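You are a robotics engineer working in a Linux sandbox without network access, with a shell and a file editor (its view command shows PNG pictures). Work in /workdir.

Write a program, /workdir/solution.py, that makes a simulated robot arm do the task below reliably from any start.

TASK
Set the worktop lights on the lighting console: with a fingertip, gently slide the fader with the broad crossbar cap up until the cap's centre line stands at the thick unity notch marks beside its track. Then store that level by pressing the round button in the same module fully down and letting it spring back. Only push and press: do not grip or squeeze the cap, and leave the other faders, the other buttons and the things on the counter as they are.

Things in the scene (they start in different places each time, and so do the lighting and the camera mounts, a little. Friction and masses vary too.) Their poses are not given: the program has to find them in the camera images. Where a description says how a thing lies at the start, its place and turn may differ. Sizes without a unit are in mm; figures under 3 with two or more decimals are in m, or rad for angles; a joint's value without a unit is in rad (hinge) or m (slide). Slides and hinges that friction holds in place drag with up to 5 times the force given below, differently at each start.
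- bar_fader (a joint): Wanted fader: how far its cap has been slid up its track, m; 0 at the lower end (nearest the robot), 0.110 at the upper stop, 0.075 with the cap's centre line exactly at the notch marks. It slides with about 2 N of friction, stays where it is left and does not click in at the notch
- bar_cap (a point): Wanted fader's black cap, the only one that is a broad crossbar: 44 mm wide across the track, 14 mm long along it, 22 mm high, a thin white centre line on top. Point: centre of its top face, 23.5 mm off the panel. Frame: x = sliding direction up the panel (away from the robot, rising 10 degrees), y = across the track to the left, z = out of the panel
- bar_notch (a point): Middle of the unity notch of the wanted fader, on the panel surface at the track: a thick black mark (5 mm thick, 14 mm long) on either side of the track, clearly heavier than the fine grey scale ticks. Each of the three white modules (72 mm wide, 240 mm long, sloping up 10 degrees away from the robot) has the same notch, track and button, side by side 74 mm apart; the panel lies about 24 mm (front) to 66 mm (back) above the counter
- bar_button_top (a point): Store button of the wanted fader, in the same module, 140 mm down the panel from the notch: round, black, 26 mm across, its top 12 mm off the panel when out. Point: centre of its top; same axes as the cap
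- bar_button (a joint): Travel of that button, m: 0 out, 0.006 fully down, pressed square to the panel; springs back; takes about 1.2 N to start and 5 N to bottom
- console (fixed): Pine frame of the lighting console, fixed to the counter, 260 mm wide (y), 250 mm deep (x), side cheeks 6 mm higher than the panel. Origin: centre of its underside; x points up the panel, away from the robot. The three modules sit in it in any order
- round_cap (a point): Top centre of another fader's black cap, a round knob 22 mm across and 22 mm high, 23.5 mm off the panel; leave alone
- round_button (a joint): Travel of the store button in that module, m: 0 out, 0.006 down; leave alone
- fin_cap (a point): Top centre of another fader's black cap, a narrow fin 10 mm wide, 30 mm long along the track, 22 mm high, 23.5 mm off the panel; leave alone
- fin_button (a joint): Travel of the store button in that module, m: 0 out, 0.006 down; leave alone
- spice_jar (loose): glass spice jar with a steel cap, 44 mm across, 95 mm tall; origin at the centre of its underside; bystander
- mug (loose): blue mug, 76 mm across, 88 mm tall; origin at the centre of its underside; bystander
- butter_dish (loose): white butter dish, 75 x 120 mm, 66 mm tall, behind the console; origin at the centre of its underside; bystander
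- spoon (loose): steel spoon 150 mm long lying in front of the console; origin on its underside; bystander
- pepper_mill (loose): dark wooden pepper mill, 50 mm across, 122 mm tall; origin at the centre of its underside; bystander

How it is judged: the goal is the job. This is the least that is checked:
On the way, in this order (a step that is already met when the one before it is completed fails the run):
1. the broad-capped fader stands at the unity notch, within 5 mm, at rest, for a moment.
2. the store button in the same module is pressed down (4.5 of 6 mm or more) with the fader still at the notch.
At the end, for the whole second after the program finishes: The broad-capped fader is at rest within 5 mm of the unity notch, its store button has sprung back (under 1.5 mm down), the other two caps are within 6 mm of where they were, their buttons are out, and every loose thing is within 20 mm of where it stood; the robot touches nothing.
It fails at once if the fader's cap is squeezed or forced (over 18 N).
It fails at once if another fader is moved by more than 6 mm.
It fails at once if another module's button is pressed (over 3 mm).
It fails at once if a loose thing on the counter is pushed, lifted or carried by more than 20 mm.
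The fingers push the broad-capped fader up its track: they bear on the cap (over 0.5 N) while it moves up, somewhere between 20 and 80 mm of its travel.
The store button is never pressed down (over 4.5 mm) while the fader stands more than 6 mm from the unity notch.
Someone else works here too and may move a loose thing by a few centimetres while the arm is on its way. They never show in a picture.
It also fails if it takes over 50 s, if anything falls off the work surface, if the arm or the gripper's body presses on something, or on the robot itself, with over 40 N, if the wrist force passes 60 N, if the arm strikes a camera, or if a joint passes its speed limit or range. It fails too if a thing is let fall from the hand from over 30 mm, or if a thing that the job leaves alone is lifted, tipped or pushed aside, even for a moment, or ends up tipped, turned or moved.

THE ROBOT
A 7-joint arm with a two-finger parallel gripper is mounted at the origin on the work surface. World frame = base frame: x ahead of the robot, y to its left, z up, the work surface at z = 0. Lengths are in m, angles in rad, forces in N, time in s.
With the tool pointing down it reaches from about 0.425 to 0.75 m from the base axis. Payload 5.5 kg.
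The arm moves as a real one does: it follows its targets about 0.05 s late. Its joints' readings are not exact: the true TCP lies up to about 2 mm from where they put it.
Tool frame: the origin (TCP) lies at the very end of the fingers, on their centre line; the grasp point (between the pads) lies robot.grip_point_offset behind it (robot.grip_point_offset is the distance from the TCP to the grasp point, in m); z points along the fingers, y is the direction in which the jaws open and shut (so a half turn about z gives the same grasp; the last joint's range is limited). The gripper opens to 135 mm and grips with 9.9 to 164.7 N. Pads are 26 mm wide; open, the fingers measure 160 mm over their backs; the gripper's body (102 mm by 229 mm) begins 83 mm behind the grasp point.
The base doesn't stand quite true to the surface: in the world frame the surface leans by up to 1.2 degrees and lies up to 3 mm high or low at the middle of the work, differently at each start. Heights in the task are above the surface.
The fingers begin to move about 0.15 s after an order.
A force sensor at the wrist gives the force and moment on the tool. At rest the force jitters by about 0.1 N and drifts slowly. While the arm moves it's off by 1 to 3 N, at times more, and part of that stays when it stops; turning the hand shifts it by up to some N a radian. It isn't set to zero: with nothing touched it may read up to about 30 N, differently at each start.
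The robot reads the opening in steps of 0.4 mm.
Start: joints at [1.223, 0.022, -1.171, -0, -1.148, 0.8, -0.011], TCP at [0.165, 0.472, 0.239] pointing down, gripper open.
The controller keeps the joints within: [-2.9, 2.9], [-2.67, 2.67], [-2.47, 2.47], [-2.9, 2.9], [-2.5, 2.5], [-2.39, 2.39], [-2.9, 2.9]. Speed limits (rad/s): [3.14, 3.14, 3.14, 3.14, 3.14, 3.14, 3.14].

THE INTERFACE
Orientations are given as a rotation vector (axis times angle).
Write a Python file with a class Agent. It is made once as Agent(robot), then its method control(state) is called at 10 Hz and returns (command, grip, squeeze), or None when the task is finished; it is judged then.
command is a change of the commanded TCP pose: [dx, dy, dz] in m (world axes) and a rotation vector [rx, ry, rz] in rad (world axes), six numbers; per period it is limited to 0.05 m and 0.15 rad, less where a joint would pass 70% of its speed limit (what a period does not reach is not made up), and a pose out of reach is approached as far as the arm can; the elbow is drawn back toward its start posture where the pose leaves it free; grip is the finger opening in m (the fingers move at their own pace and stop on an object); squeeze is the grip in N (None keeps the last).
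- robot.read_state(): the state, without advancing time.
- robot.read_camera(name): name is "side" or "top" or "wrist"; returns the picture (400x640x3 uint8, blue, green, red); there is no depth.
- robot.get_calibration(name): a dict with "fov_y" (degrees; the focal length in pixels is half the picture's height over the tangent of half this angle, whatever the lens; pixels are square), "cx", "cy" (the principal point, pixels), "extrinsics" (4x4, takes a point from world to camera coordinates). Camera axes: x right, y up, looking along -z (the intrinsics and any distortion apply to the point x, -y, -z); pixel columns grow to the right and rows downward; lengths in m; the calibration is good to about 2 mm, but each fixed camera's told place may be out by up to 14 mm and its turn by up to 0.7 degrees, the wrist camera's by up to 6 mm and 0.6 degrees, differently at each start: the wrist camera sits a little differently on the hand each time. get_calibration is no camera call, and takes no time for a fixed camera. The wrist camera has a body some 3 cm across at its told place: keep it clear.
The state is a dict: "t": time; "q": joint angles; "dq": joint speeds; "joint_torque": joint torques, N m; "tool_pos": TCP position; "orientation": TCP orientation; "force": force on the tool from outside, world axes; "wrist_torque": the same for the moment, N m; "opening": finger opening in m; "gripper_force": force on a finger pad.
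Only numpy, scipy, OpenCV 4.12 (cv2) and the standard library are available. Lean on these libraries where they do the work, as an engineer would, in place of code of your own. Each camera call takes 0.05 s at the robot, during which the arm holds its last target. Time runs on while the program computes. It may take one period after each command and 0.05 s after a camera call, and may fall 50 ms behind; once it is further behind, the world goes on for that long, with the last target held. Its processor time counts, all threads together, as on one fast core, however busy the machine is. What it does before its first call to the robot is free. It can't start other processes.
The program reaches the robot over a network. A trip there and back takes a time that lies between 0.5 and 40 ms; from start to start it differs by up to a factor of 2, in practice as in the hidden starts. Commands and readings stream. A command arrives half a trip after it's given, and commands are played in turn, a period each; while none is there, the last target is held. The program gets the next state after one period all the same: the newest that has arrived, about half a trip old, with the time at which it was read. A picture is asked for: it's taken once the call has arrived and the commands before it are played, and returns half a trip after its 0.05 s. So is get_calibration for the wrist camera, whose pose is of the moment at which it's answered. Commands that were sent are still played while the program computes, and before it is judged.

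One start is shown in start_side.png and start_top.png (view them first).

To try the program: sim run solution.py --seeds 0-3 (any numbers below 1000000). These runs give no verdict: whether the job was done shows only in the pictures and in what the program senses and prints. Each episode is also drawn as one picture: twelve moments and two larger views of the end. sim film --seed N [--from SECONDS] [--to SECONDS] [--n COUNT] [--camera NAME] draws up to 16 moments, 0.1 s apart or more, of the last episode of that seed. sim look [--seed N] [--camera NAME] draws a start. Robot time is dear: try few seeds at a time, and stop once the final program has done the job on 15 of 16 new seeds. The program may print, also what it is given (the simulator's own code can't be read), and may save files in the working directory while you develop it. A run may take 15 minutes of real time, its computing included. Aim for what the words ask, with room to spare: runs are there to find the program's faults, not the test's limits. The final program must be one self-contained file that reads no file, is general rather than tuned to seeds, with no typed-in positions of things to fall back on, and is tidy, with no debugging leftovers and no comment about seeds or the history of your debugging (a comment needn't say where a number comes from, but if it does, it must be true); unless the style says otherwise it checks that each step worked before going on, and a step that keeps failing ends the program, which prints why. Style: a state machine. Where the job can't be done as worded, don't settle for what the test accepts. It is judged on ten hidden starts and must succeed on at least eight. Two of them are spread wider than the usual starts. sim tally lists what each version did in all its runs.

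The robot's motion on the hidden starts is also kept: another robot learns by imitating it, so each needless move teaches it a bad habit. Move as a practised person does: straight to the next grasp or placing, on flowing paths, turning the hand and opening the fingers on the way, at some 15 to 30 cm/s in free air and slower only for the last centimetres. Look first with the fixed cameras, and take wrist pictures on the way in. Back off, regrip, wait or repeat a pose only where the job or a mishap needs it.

View /workdir/start_side.png

View /workdir/start_top.png

```bash
cd /workdir; ls -la; sim --help; sim run --help; sim look --help; sim film --help; python3 -V; nproc
```

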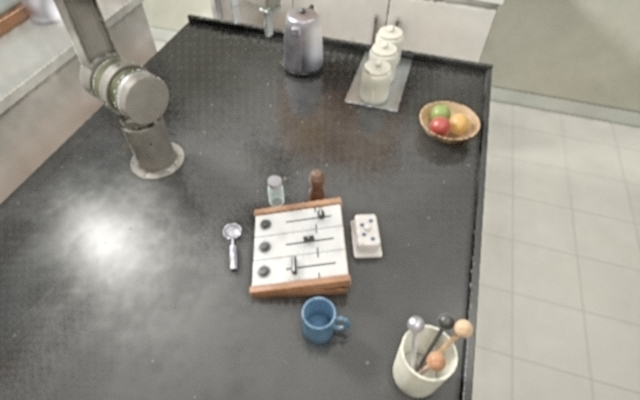

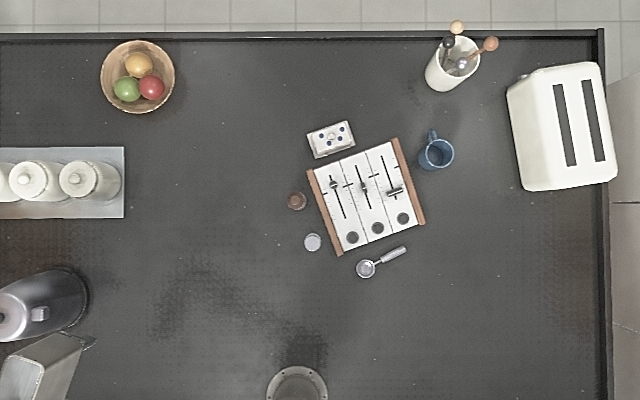

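```text
total 680
drwxr-xr-x  3 agent agent   4096 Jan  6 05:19 .
drwxr-xr-x 23 root  root    4096 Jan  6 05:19 ..
drwxr-xr-x  2 agent agent   4096 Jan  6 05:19 pics
-rw-r--r--  1 agent agent 319897 Jan  1  1970 start_side.png
-rw-r--r--  1 agent agent 358176 Jan  1  1970 start_top.png
usage: sim [-h] {run,look,film,tally} ...

positional arguments:
  {run,look,film,tally}

options:
  -h, --help            show this help message and exit
usage: sim run [-h] [--seeds SEEDS] [--film] program

positional arguments:
  program

options:
  -h, --help     show this help message and exit
  --seeds SEEDS
  --film
usage: sim look [-h] [--seed SEED] [--camera CAMERA]

options:
  -h, --help       show this help message and exit
  --seed SEED
  --camera CAMERA
usage: sim film [-h] [--seed SEED] [--from START] [--to STOP] [--n N]
                [--camera CAMERA]

options:
  -h, --help       show this help message and exit
  --seed SEED
  --from START
  --to STOP
  --n N
  --camera CAMERA
Python 3.13.15
4
```

```bash
cd /workdir; sim tally; for s in 1 2 3; do sim look --seed $s; done; sim look --seed 1 --camera wrist; ls -la pics
```

```text
no runs yet
picture: /workdir/pics/look_1.png
picture: /workdir/pics/look_2.png
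picture: /workdir/pics/look_3.png
picture: /workdir/pics/look_4.png
total 1260
drwxr-xr-x 2 agent agent   4096 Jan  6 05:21 .
drwxr-xr-x 3 agent agent   4096 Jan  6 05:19 ..
-rw-r--r-- 1 agent agent 311813 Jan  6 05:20 look_1.png
-rw-r--r-- 1 agent agent 322550 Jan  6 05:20 look_2.png
-rw-r--r-- 1 agent agent 318863 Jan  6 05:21 look_3.png
-rw-r--r-- 1 agent agent 320034 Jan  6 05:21 look_4.png
```

View /workdir/pics/look_1.png

View /workdir/pics/look_2.png

View /workdir/pics/look_4.png

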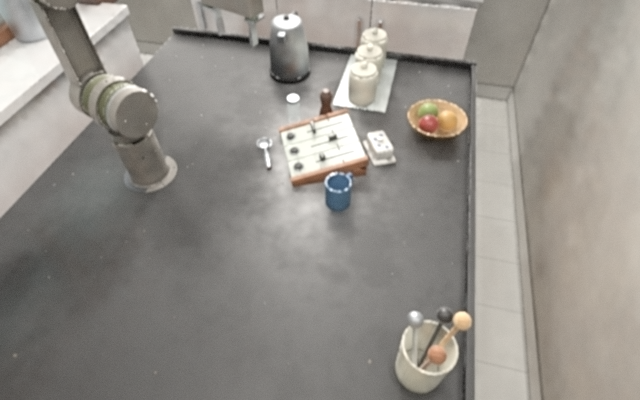

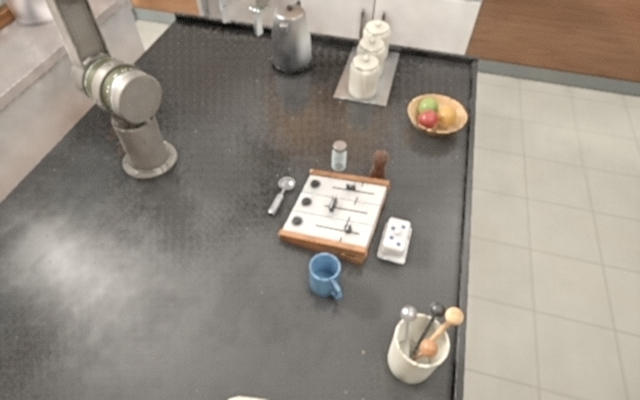

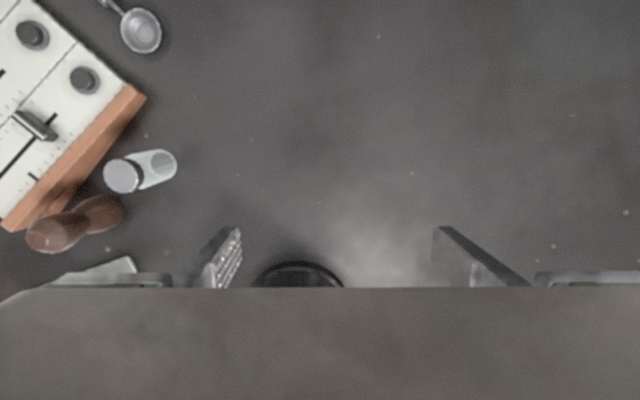

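```bash
cd /workdir; mkdir -p data dev; cat > dev/probe0.py <<'E'
import numpy as np, cv2, pickle, time, os
class Agent:
    def __init__(s, robot):
        s.r=robot
    def control(s, st):
        r=s.r
        d={'state':st}
        for n in ('top','side','wrist'):
            d[n]=r.read_camera(n); d[n+'_cal']=r.get_calibration(n)
        k=len([f for f in os.listdir('/workdir/data') if f.startswith('p0_')])
        pickle.dump(d,open(f'/workdir/data/p0_{k}.pkl','wb'))
        if k==0:
            np.set_printoptions(precision=4,suppress=True)
            print(st); print([a for a in dir(r) if not a.startswith('_')], r.grip_point_offset)
            for n in ('top','side','wrist'): print(n,d[n+'_cal'])
        return None
E
time sim run dev/probe0.py --seeds 0-7; ls data
```

```text
seed 0: ran (1.57 s)
  peaks (forces smoothed over 0.04 s; joint_speed as a share of its limit): {'wrist_N': 0.03, 'joint_speed': 0.0}
seed 1: ran (1.56 s)
  peaks (forces smoothed over 0.04 s; joint_speed as a share of its limit): {'wrist_N': 0.05, 'joint_speed': 0.0}
seed 2: ran (1.61 s)
  peaks (forces smoothed over 0.04 s; joint_speed as a share of its limit): {'wrist_N': 0.04, 'joint_speed': 0.0}
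seed 3: ran (1.58 s)
  peaks (forces smoothed over 0.04 s; joint_speed as a share of its limit): {'wrist_N': 0.03, 'joint_speed': 0.0}
  printed:
    {'t': 0.0, 'q': array([ 1.2226,  0.023 , -1.1716,  0.0001, -1.1481,  0.8002, -0.0114]), 'dq': array([-0.    ,  0.0005,  0.0001, -0.0003, -0.0007, -0.0011, -0.0001]), 'joint_torque': array([  0.7447, -53.3076,  47.2144,  -2.0532,   3.9835,   0.0873,
             0.0706]), 'tool_pos': array([0.1651, 0.4716, 0.238 ]), 'orientation': array([ 1.8171, -2.5614,  0.0011]), 'force': array([3.6785, 0.1056, 0.5786]), 'wrist_torque': array([-0.0043, -0.0467,  0.022 ]), 'gripper_force': 0.0, 'opening': 0.135343}
    ['IKError', 'get_calibration', 'grip_point_offset', 'read_camera', 'read_state'] 0.0115
    top {'fov_y': 49.95421532793992, 'cx': 321.9114856533251, 'cy': 196.3871728868402, 'extrinsics': array([[ 0.0239, -0.9997, -0.01  , -0.0637],
           [ 0.9982,  0.0233,  0.0561, -0.5558],
           [-0.0558, -0.0113,  0.9984, -1.2134],
           [ 0.    ,  0.    ,  0.    ,  1.    ]])}
    side {'fov_y': 51.99426277329192, 'cx': 315.4499395387227, 'cy': 200.97304545192597, 'extrinsics': array([[ 0.9632,  0.2677,  0.0261, -0.5281],
           [-0.2224,  0.7381,  0.637 ,  0.1299],
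           [ 0.1512, -0.6193,  0.7704, -1.2994],
           [ 0.    ,  0.    ,  0.    ,  1.    ]])}
    wrist {'fov_y': 68.65701709248424, 'cx': 315.8671341378852, 'cy': 199.07356439818423, 'extrinsics': array([[-0.944 ,  0.3298, -0.0001,  0.02  ],
           [-0.3185, -0.9117, -0.2594,  0.5153],
           [-0.0857, -0.2448,  0.9658, -0.3086],
           [ 0.    ,  0.    ,  0.    ,  1.    ]])}
seed 4: ran (1.55 s)
  peaks (forces smoothed over 0.04 s; joint_speed as a share of its limit): {'wrist_N': 0.03, 'joint_speed': 0.0}
seed 5: ran (1.61 s)
  peaks (forces smoothed over 0.04 s; joint_speed as a share of its limit): {'wrist_N': 0.04, 'joint_speed': 0.0}
seed 6: ran (1.61 s)
  peaks (forces smoothed over 0.04 s; joint_speed as a share of its limit): {'wrist_N': 0.04, 'joint_speed': 0.0}
seed 7: ran (1.57 s)
  peaks (forces smoothed over 0.04 s; joint_speed as a share of its limit): {'wrist_N': 0.04, 'joint_speed': 0.0}
8 run
p0_0.pkl
p0_1.pkl
p0_2.pkl
p0_3.pkl
p0_4.pkl
p0_5.pkl
p0_6.pkl
p0_7.pkl

real	0m6.004s
user	0m0.034s
sys	0m0.000s
```

```bash
cd /workdir; cat > dev/v0.py <<'E'
import pickle,cv2,numpy as np
from scipy.spatial.transform import Rotation as R
np.set_printoptions(precision=4,suppress=True)
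D=[pickle.load(open(f'data/p0_{k}.pkl','rb')) for k in range(8)]
cv2.imwrite('pics/tops.png',np.vstack([np.hstack([D[2*i]['top'],D[2*i+1]['top']]) for i in range(4)]))
for d in D:
    st=d['state'];T=np.eye(4);T[:3,:3]=R.from_rotvec(st['orientation']).as_matrix();T[:3,3]=st['tool_pos']
    C=np.linalg.inv(T)@np.linalg.inv(d['wrist_cal']['extrinsics'])
    print(C[:3,3],R.from_matrix(C[:3,:3]).as_euler('xyz',degrees=True),[ (round(d[n+'_cal']['fov_y'],2),round(d[n+'_cal']['cx'],1),round(d[n+'_cal']['cy'],1)) for n in('wrist','top')],np.linalg.inv(d['top_cal']['extrinsics'])[:3,3],np.linalg.inv(d['side_cal']['extrinsics'])[:3,3])
print(C,T)
E
python3 dev/v0.py
```

View /workdir/pics/tops.png

```text
[ 0.0823 -0.0197 -0.1936] [164.8927  -0.0122  89.9635] [(68.66, 315.9, 199.1), (49.95, 321.9, 196.4)] [ 0.4885 -0.0645  1.2419] [ 0.7341 -0.7593  0.9321]
[ 0.0823 -0.0197 -0.1936] [164.8924  -0.012   89.9635] [(68.66, 315.9, 199.1), (49.95, 321.9, 196.4)] [ 0.5031 -0.0528  1.2333] [ 0.7887 -0.7709  0.943 ]
[ 0.0823 -0.0197 -0.1936] [164.8921  -0.0122  89.9637] [(68.66, 315.9, 199.1), (49.95, 321.9, 196.4)] [ 0.4967 -0.0583  1.2457] [ 0.7681 -0.7764  0.9593]
[ 0.0823 -0.0197 -0.1936] [164.8932  -0.0122  89.9631] [(68.66, 315.9, 199.1), (49.95, 321.9, 196.4)] [ 0.5105 -0.0813  1.22  ] [ 0.7736 -0.7958  0.9249]
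[ 0.0823 -0.0197 -0.1936] [164.8929  -0.0119  89.9638] [(68.66, 315.9, 199.1), (49.95, 321.9, 196.4)] [ 0.4972 -0.0659  1.2213] [ 0.752  -0.7923  0.9423]
[ 0.0823 -0.0197 -0.1936] [164.8922  -0.0121  89.9633] [(68.66, 315.9, 199.1), (49.95, 321.9, 196.4)] [ 0.538  -0.0732  1.2331] [ 0.7837 -0.7806  0.947 ]
[ 0.0823 -0.0197 -0.1936] [164.8926  -0.0123  89.9639] [(68.66, 315.9, 199.1), (49.95, 321.9, 196.4)] [ 0.4999 -0.0641  1.236 ] [ 0.7996 -0.7984  0.9635]
[ 0.0823 -0.0197 -0.1936] [164.8926  -0.0118  89.9633] [(68.66, 315.9, 199.1), (49.95, 321.9, 196.4)] [ 0.466  -0.0876  1.2185] [ 0.7439 -0.8007  0.947 ]
[[ 0.0006  0.9654  0.2606  0.0823]
 [ 1.     -0.0007  0.     -0.0197]
 [ 0.0002  0.2606 -0.9654 -0.1936]
 [ 0.      0.      0.      1.    ]] [[-0.3304 -0.9438 -0.0005  0.1651]
 [-0.9438  0.3304 -0.0012  0.4716]
 [ 0.0013  0.0001 -1.      0.238 ]
 [ 0.      0.      0.      1.    ]]
```

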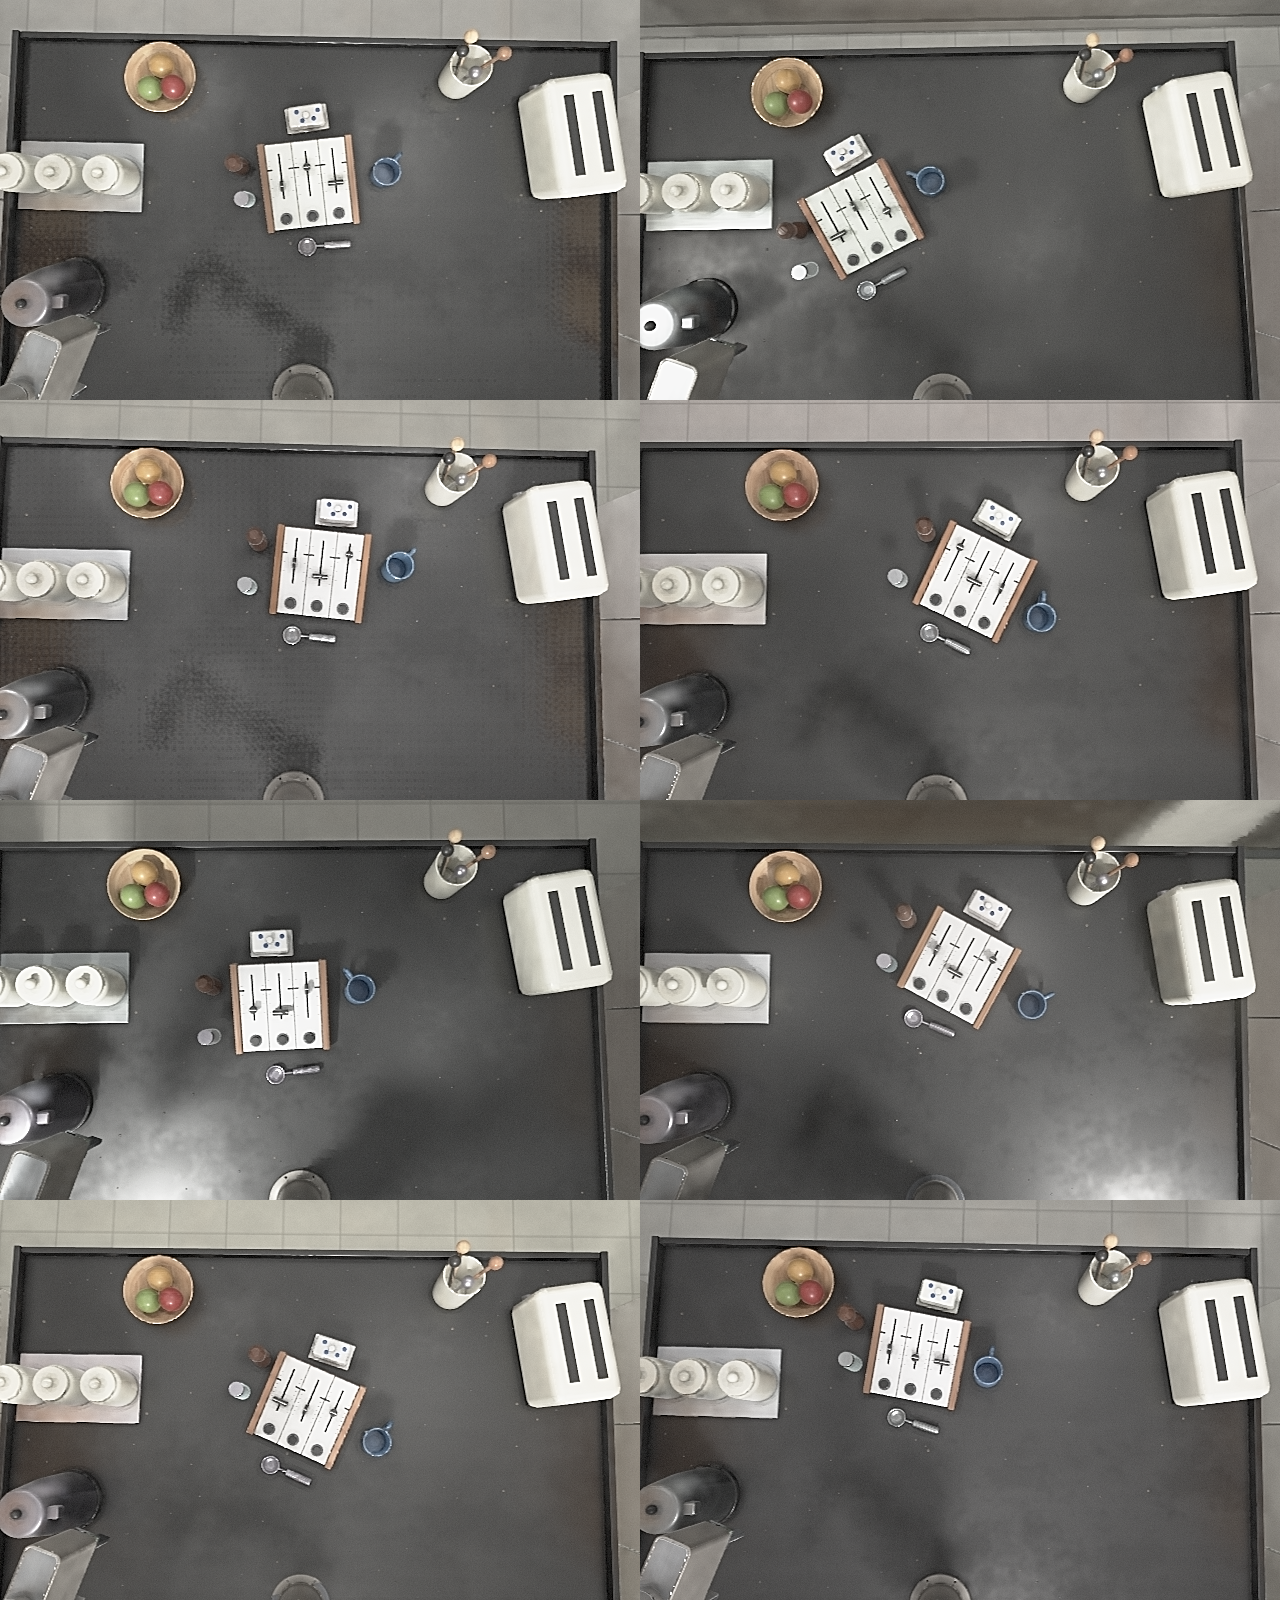

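```bash
cd /workdir; cat > dev/coarse.py <<'E'
import numpy as np, cv2
def proj(cal,P):
    E=cal['extrinsics'];c=P@E[:3,:3].T+E[:3,3];f=200/np.tan(np.radians(cal['fov_y'])/2)
    return np.stack([cal['cx']+f*c[...,0]/-c[...,2],cal['cy']-f*c[...,1]/-c[...,2]],-1)
RES=.003
def templ(yaw):
    n=52;g=(np.arange(-n*3,n*3+3)-1)*RES/3
    X,Y=np.meshgrid(g,g,indexing='ij');c,s=np.cos(yaw),np.sin(yaw)
    u=c*X+s*Y;v=-s*X+c*Y
    T=np.zeros_like(u,np.float32)
    T[(abs(u)<.118)&(abs(v)<.110)]=1
    for k in(-1,0,1):
        T[np.hypot(u+.087,v-k*.074)<.013]=0
        T[(abs(u-.03)<.06)&(abs(v-k*.074)<.003)]=0
    return cv2.resize(T,None,fx=1/3,fy=1/3,interpolation=cv2.INTER_AREA)
def find(img,cal):
    xs=np.arange(.15,1.0,RES);ys=np.arange(-.65,.65,RES)
    X,Y=np.meshgrid(xs,ys,indexing='ij');uv=proj(cal,np.stack([X,Y,X*0+.045],-1)).astype(np.float32)
    G=cv2.remap(img.min(2).astype(np.float32),uv,None,cv2.INTER_LINEAR)
    best=(-1,)
    for yaw in np.radians(np.arange(-60,61,2)):
        T=templ(yaw);m=cv2.matchTemplate(G,T,cv2.TM_CCOEFF_NORMED);_,v,_,l=cv2.minMaxLoc(m)
        if v>best[0]:best=(v,xs[l[1]+52],ys[l[0]+52],yaw)
    return best
if __name__=='__main__':
    import pickle
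    out=[]
    for k in range(8):
        d=pickle.load(open(f'data/p0_{k}.pkl','rb'));b=find(d['top'],d['top_cal']);print(np.round(b,3),np.degrees(b[3]),np.degrees(np.arctan2(b[2],b[1])),np.hypot(b[1],b[2]))
        g=np.arange(.16,-.16,-.001);U,V=np.meshgrid(g,g,indexing='ij');c,s=np.cos(b[3]),np.sin(b[3])
        P=np.stack([b[1]+c*U-s*V,b[2]+s*U+c*V,.045+U*.176],-1)
        out.append(cv2.remap(d['top'],proj(d['top_cal'],P).astype(np.float32),None,cv2.INTER_CUBIC))
    cv2.imwrite('pics/z.png',np.vstack([np.hstack(out[:4]),np.hstack(out[4:])]))
E
python3 dev/coarse.py
cat > dev/v1.py <<'E'
import pickle,cv2,numpy as np
D=[pickle.load(open(f'data/p0_{k}.pkl','rb')) for k in range(8)]
cv2.imwrite('pics/w.png',np.vstack([np.hstack([D[2*i]['wrist'][100:320],D[2*i+1]['wrist'][100:320]]) for i in range(4)]))
E
python3 dev/v1.py
```

View /workdir/pics/z.png

View /workdir/pics/w.png

```text
[ 0.882  0.591 -0.014  0.14 ] 8.0 -1.3570066370263127 0.5911657973868248
[0.845 0.513 0.232 0.489] 28.0 24.33446716803364 0.5630213139837609
[ 0.866  0.648 -0.062 -0.105] -6.000000000000001 -5.4653665966333 0.6509592921220194
[ 0.853  0.621 -0.104 -0.454] -26.0 -9.507201399510123 0.6296483145375682
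[0.887 0.54  0.046 0.035] 2.0 4.868996974092629 0.5419557177482313
[ 0.819  0.657 -0.062 -0.489] -28.0 -5.390942677951717 0.659918934415433
[ 0.838  0.54  -0.002 -0.419] -24.000000000000004 -0.21220562048806385 0.5400037036910028
[ 0.856  0.678  0.085 -0.14 ] -8.0 7.145817139243429 0.6833073978818031
```

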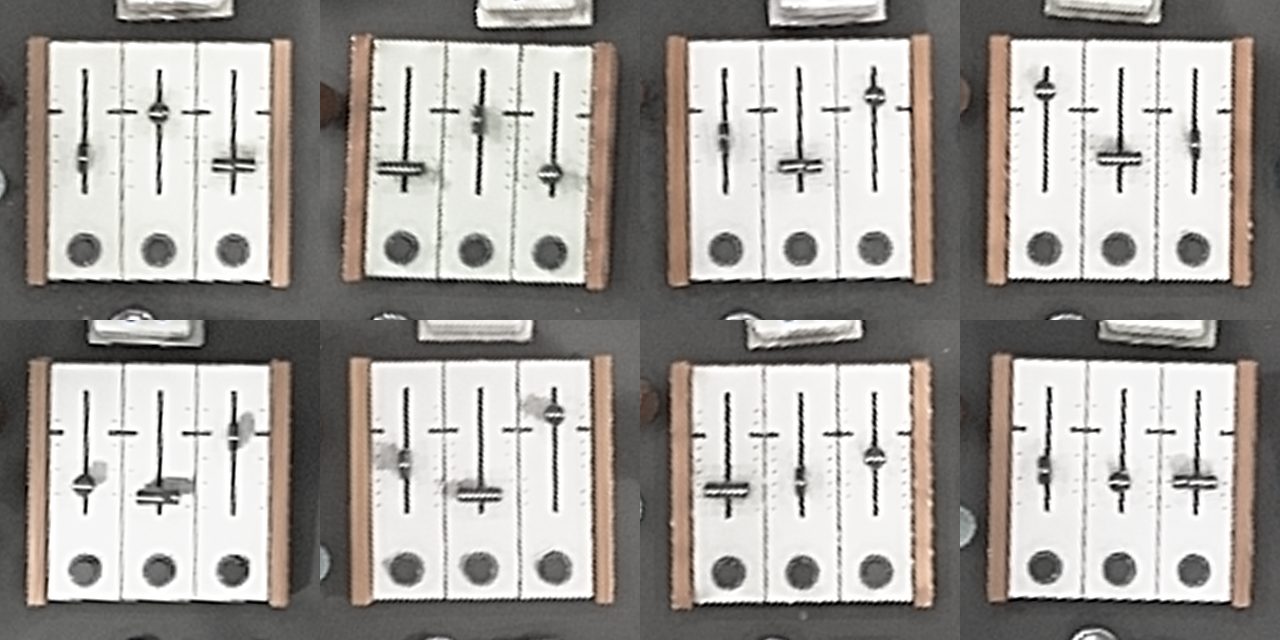

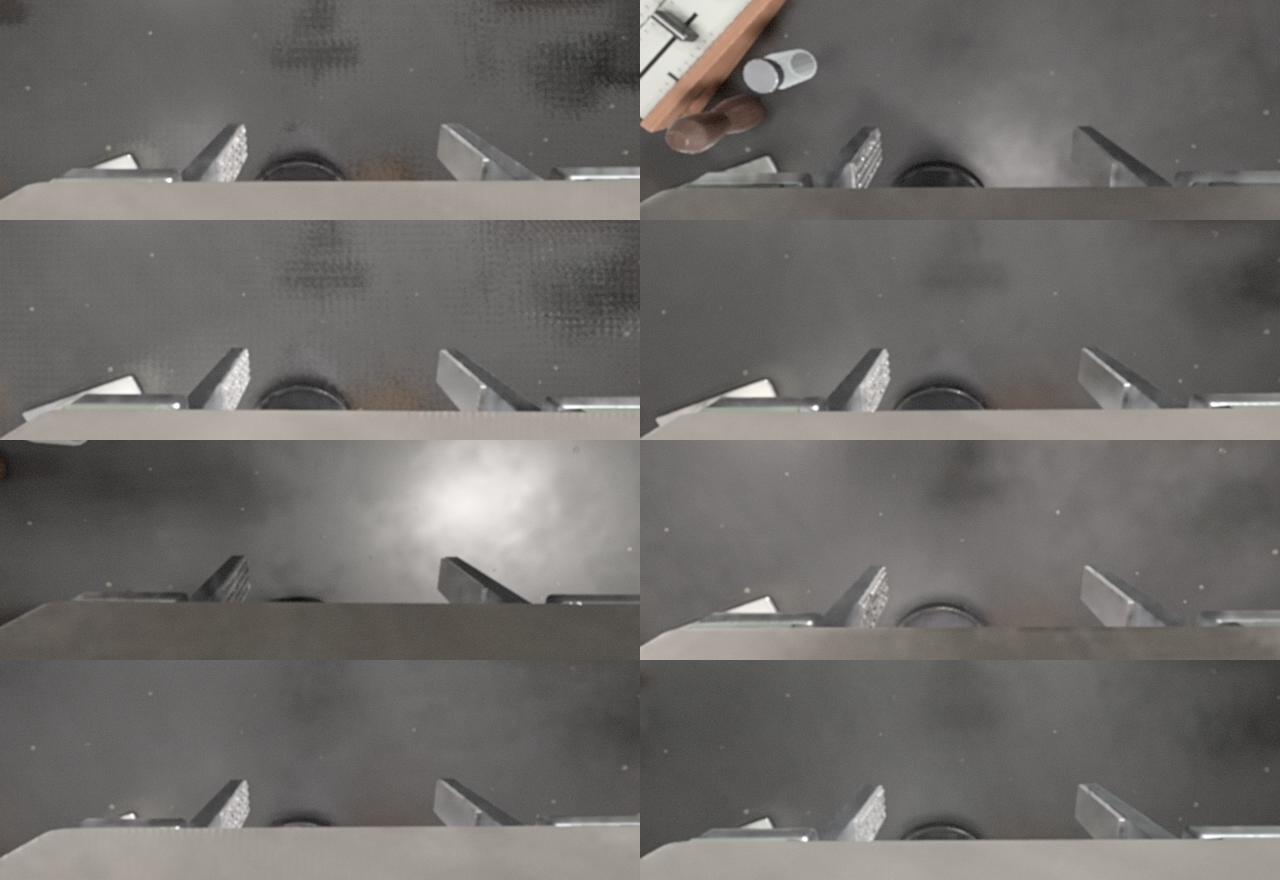

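```bash
cd /workdir; { sed '/^if __name__/,$d' dev/coarse.py; cat <<'E'
import pickle,os,time
from scipy.spatial.transform import Rotation as R
class Agent:
    def __init__(s,r):
        s.r=r;s.g=s.run();s.log=[];s.pics=[]
    def control(s,st):
        s.st=st;s.log.append(st)
        try: return next(s.g)
        except StopIteration:
            pickle.dump(dict(log=s.log,pics=s.pics,b=s.b,cmd=s.cmds),open('/workdir/data/p1_%d.pkl'%int(s.b[1]*1000),'wb'));return None
    def move(s,p,Q,T):
        p0,Q0=s.p,s.Q;rv=(Q*Q0.inv()).as_rotvec();n=int(T*10)
        for i in range(1,n+1):
            u=i/n;u=u**3*(10-15*u+6*u*u);pn=p0+(p-p0)*u;Qn=R.from_rotvec(rv*u)*Q0
            c=np.r_[pn-s.p,(Qn*s.Q.inv()).as_rotvec()];s.p,s.Q=pn,Qn;s.cmds.append((s.st['t'],pn))
            yield c,0.,10.
    def snap(s,side=False):
        for i in range(3): yield np.zeros(6),0.,10.
        d=dict(img=s.r.read_camera('wrist'),cal=s.r.get_calibration('wrist'),st=s.r.read_state())
        if side:d['side']=s.r.read_camera('side');d['side_cal']=s.r.get_calibration('side')
        s.pics.append(d);print(d['st']['t'],np.round(d['st']['q'],2),np.round(d['st']['tool_pos']-s.p,4),np.round(d['st']['force'],2),d['st']['opening'])
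    def run(s):
        s.cmds=[];s.p=s.st['tool_pos'];s.Q=R.from_rotvec(s.st['orientation'])
        s.b=b=find(s.r.read_camera('top'),s.r.get_calibration('top'))
        P=R.from_euler('ZY',[b[3],-np.radians(10)]);o=np.array([b[1],b[2],.045])
        Q=P*R.from_matrix(np.array([[0,-1,0],[-1,0,0],[0,0,-1.]]))
        yield from s.move(o+P.apply([-.04,0.03,.16]),Q,2.5);yield from s.snap()
        yield from s.move(o+P.apply([-.045,0,.09]),Q,.8);yield from s.snap()
        yield from s.move(o+P.apply([-.045,0,.04]),Q,.8);yield from s.snap(True)
E
} > dev/probe1.py; sim run dev/probe1.py --seeds 2-3; ls data pics
cat > dev/v2.py <<'E'
import pickle,cv2,numpy as np,glob
D=[pickle.load(open(f,'rb')) for f in sorted(glob.glob('data/p1_*'))]
cv2.imwrite('pics/w.png',np.hstack([np.vstack([p['img'] for p in d['pics']]+[cv2.resize(d['pics'][-1]['side'][30:280,130:530],(640,400),interpolation=cv2.INTER_CUBIC)]) for d in D]))
E
python3 dev/v2.py
```

View /workdir/pics/w.png

```text
seed 2: ran (7.31 s, 0.42 s of it while the program computed)
  peaks (forces smoothed over 0.04 s; joint_speed as a share of its limit): {'wrist_N': 1.97, 'joint_speed': 0.4}
  printed:
    3.4333 [-0.04  0.02 -1.29 -0.01 -1.05  0.61 -1.51] [0.0001 0.0003 0.0006] [ -0.03  -3.03 -11.15] 0.000377
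    4.6667 [-0.1   0.04 -1.41  0.   -1.02  0.5  -1.57] [0.0002 0.0001 0.0005] [  0.15  -2.64 -10.63] 0.000377
    5.9 [-0.1   0.08 -1.48  0.   -0.98  0.43 -1.57] [0.0004 0.0001 0.0004] [ -0.57  -2.76 -10.71] 0.000377
seed 3: ran (7.18 s, 0.37 s of it while the program computed)
  peaks (forces smoothed over 0.04 s; joint_speed as a share of its limit): {'wrist_N': 1.99, 'joint_speed': 0.45}
  printed:
    3.35 [-0.03 -0.16 -1.44  0.03 -1.13  0.55 -1.73] [0.0006 0.0002 0.0006] [ 3.58 -0.26  0.07] 0.000377
    4.5667 [-0.09 -0.12 -1.56  0.04 -1.09  0.45 -1.8 ] [0.0005 0.0001 0.0005] [3.25 0.02 0.53] 0.000377
    5.7833 [-0.09 -0.08 -1.63  0.04 -1.04  0.38 -1.8 ] [0.0005 0.0005 0.0005] [ 3.89 -0.16  0.22] 0.000377
seed 2 drawn, picture: /workdir/pics/film_10_2.png
seed 3 drawn, picture: /workdir/pics/film_10_3.png
2 run
data:
p0_0.pkl
p0_1.pkl
p0_2.pkl
p0_3.pkl
p0_4.pkl
p0_5.pkl
p0_6.pkl
p0_7.pkl
p1_591.pkl
p1_648.pkl

pics:
film_10_2.png
film_10_3.png
look_1.png
look_2.png
look_3.png
look_4.png
tops.png
w.png
z.png
```

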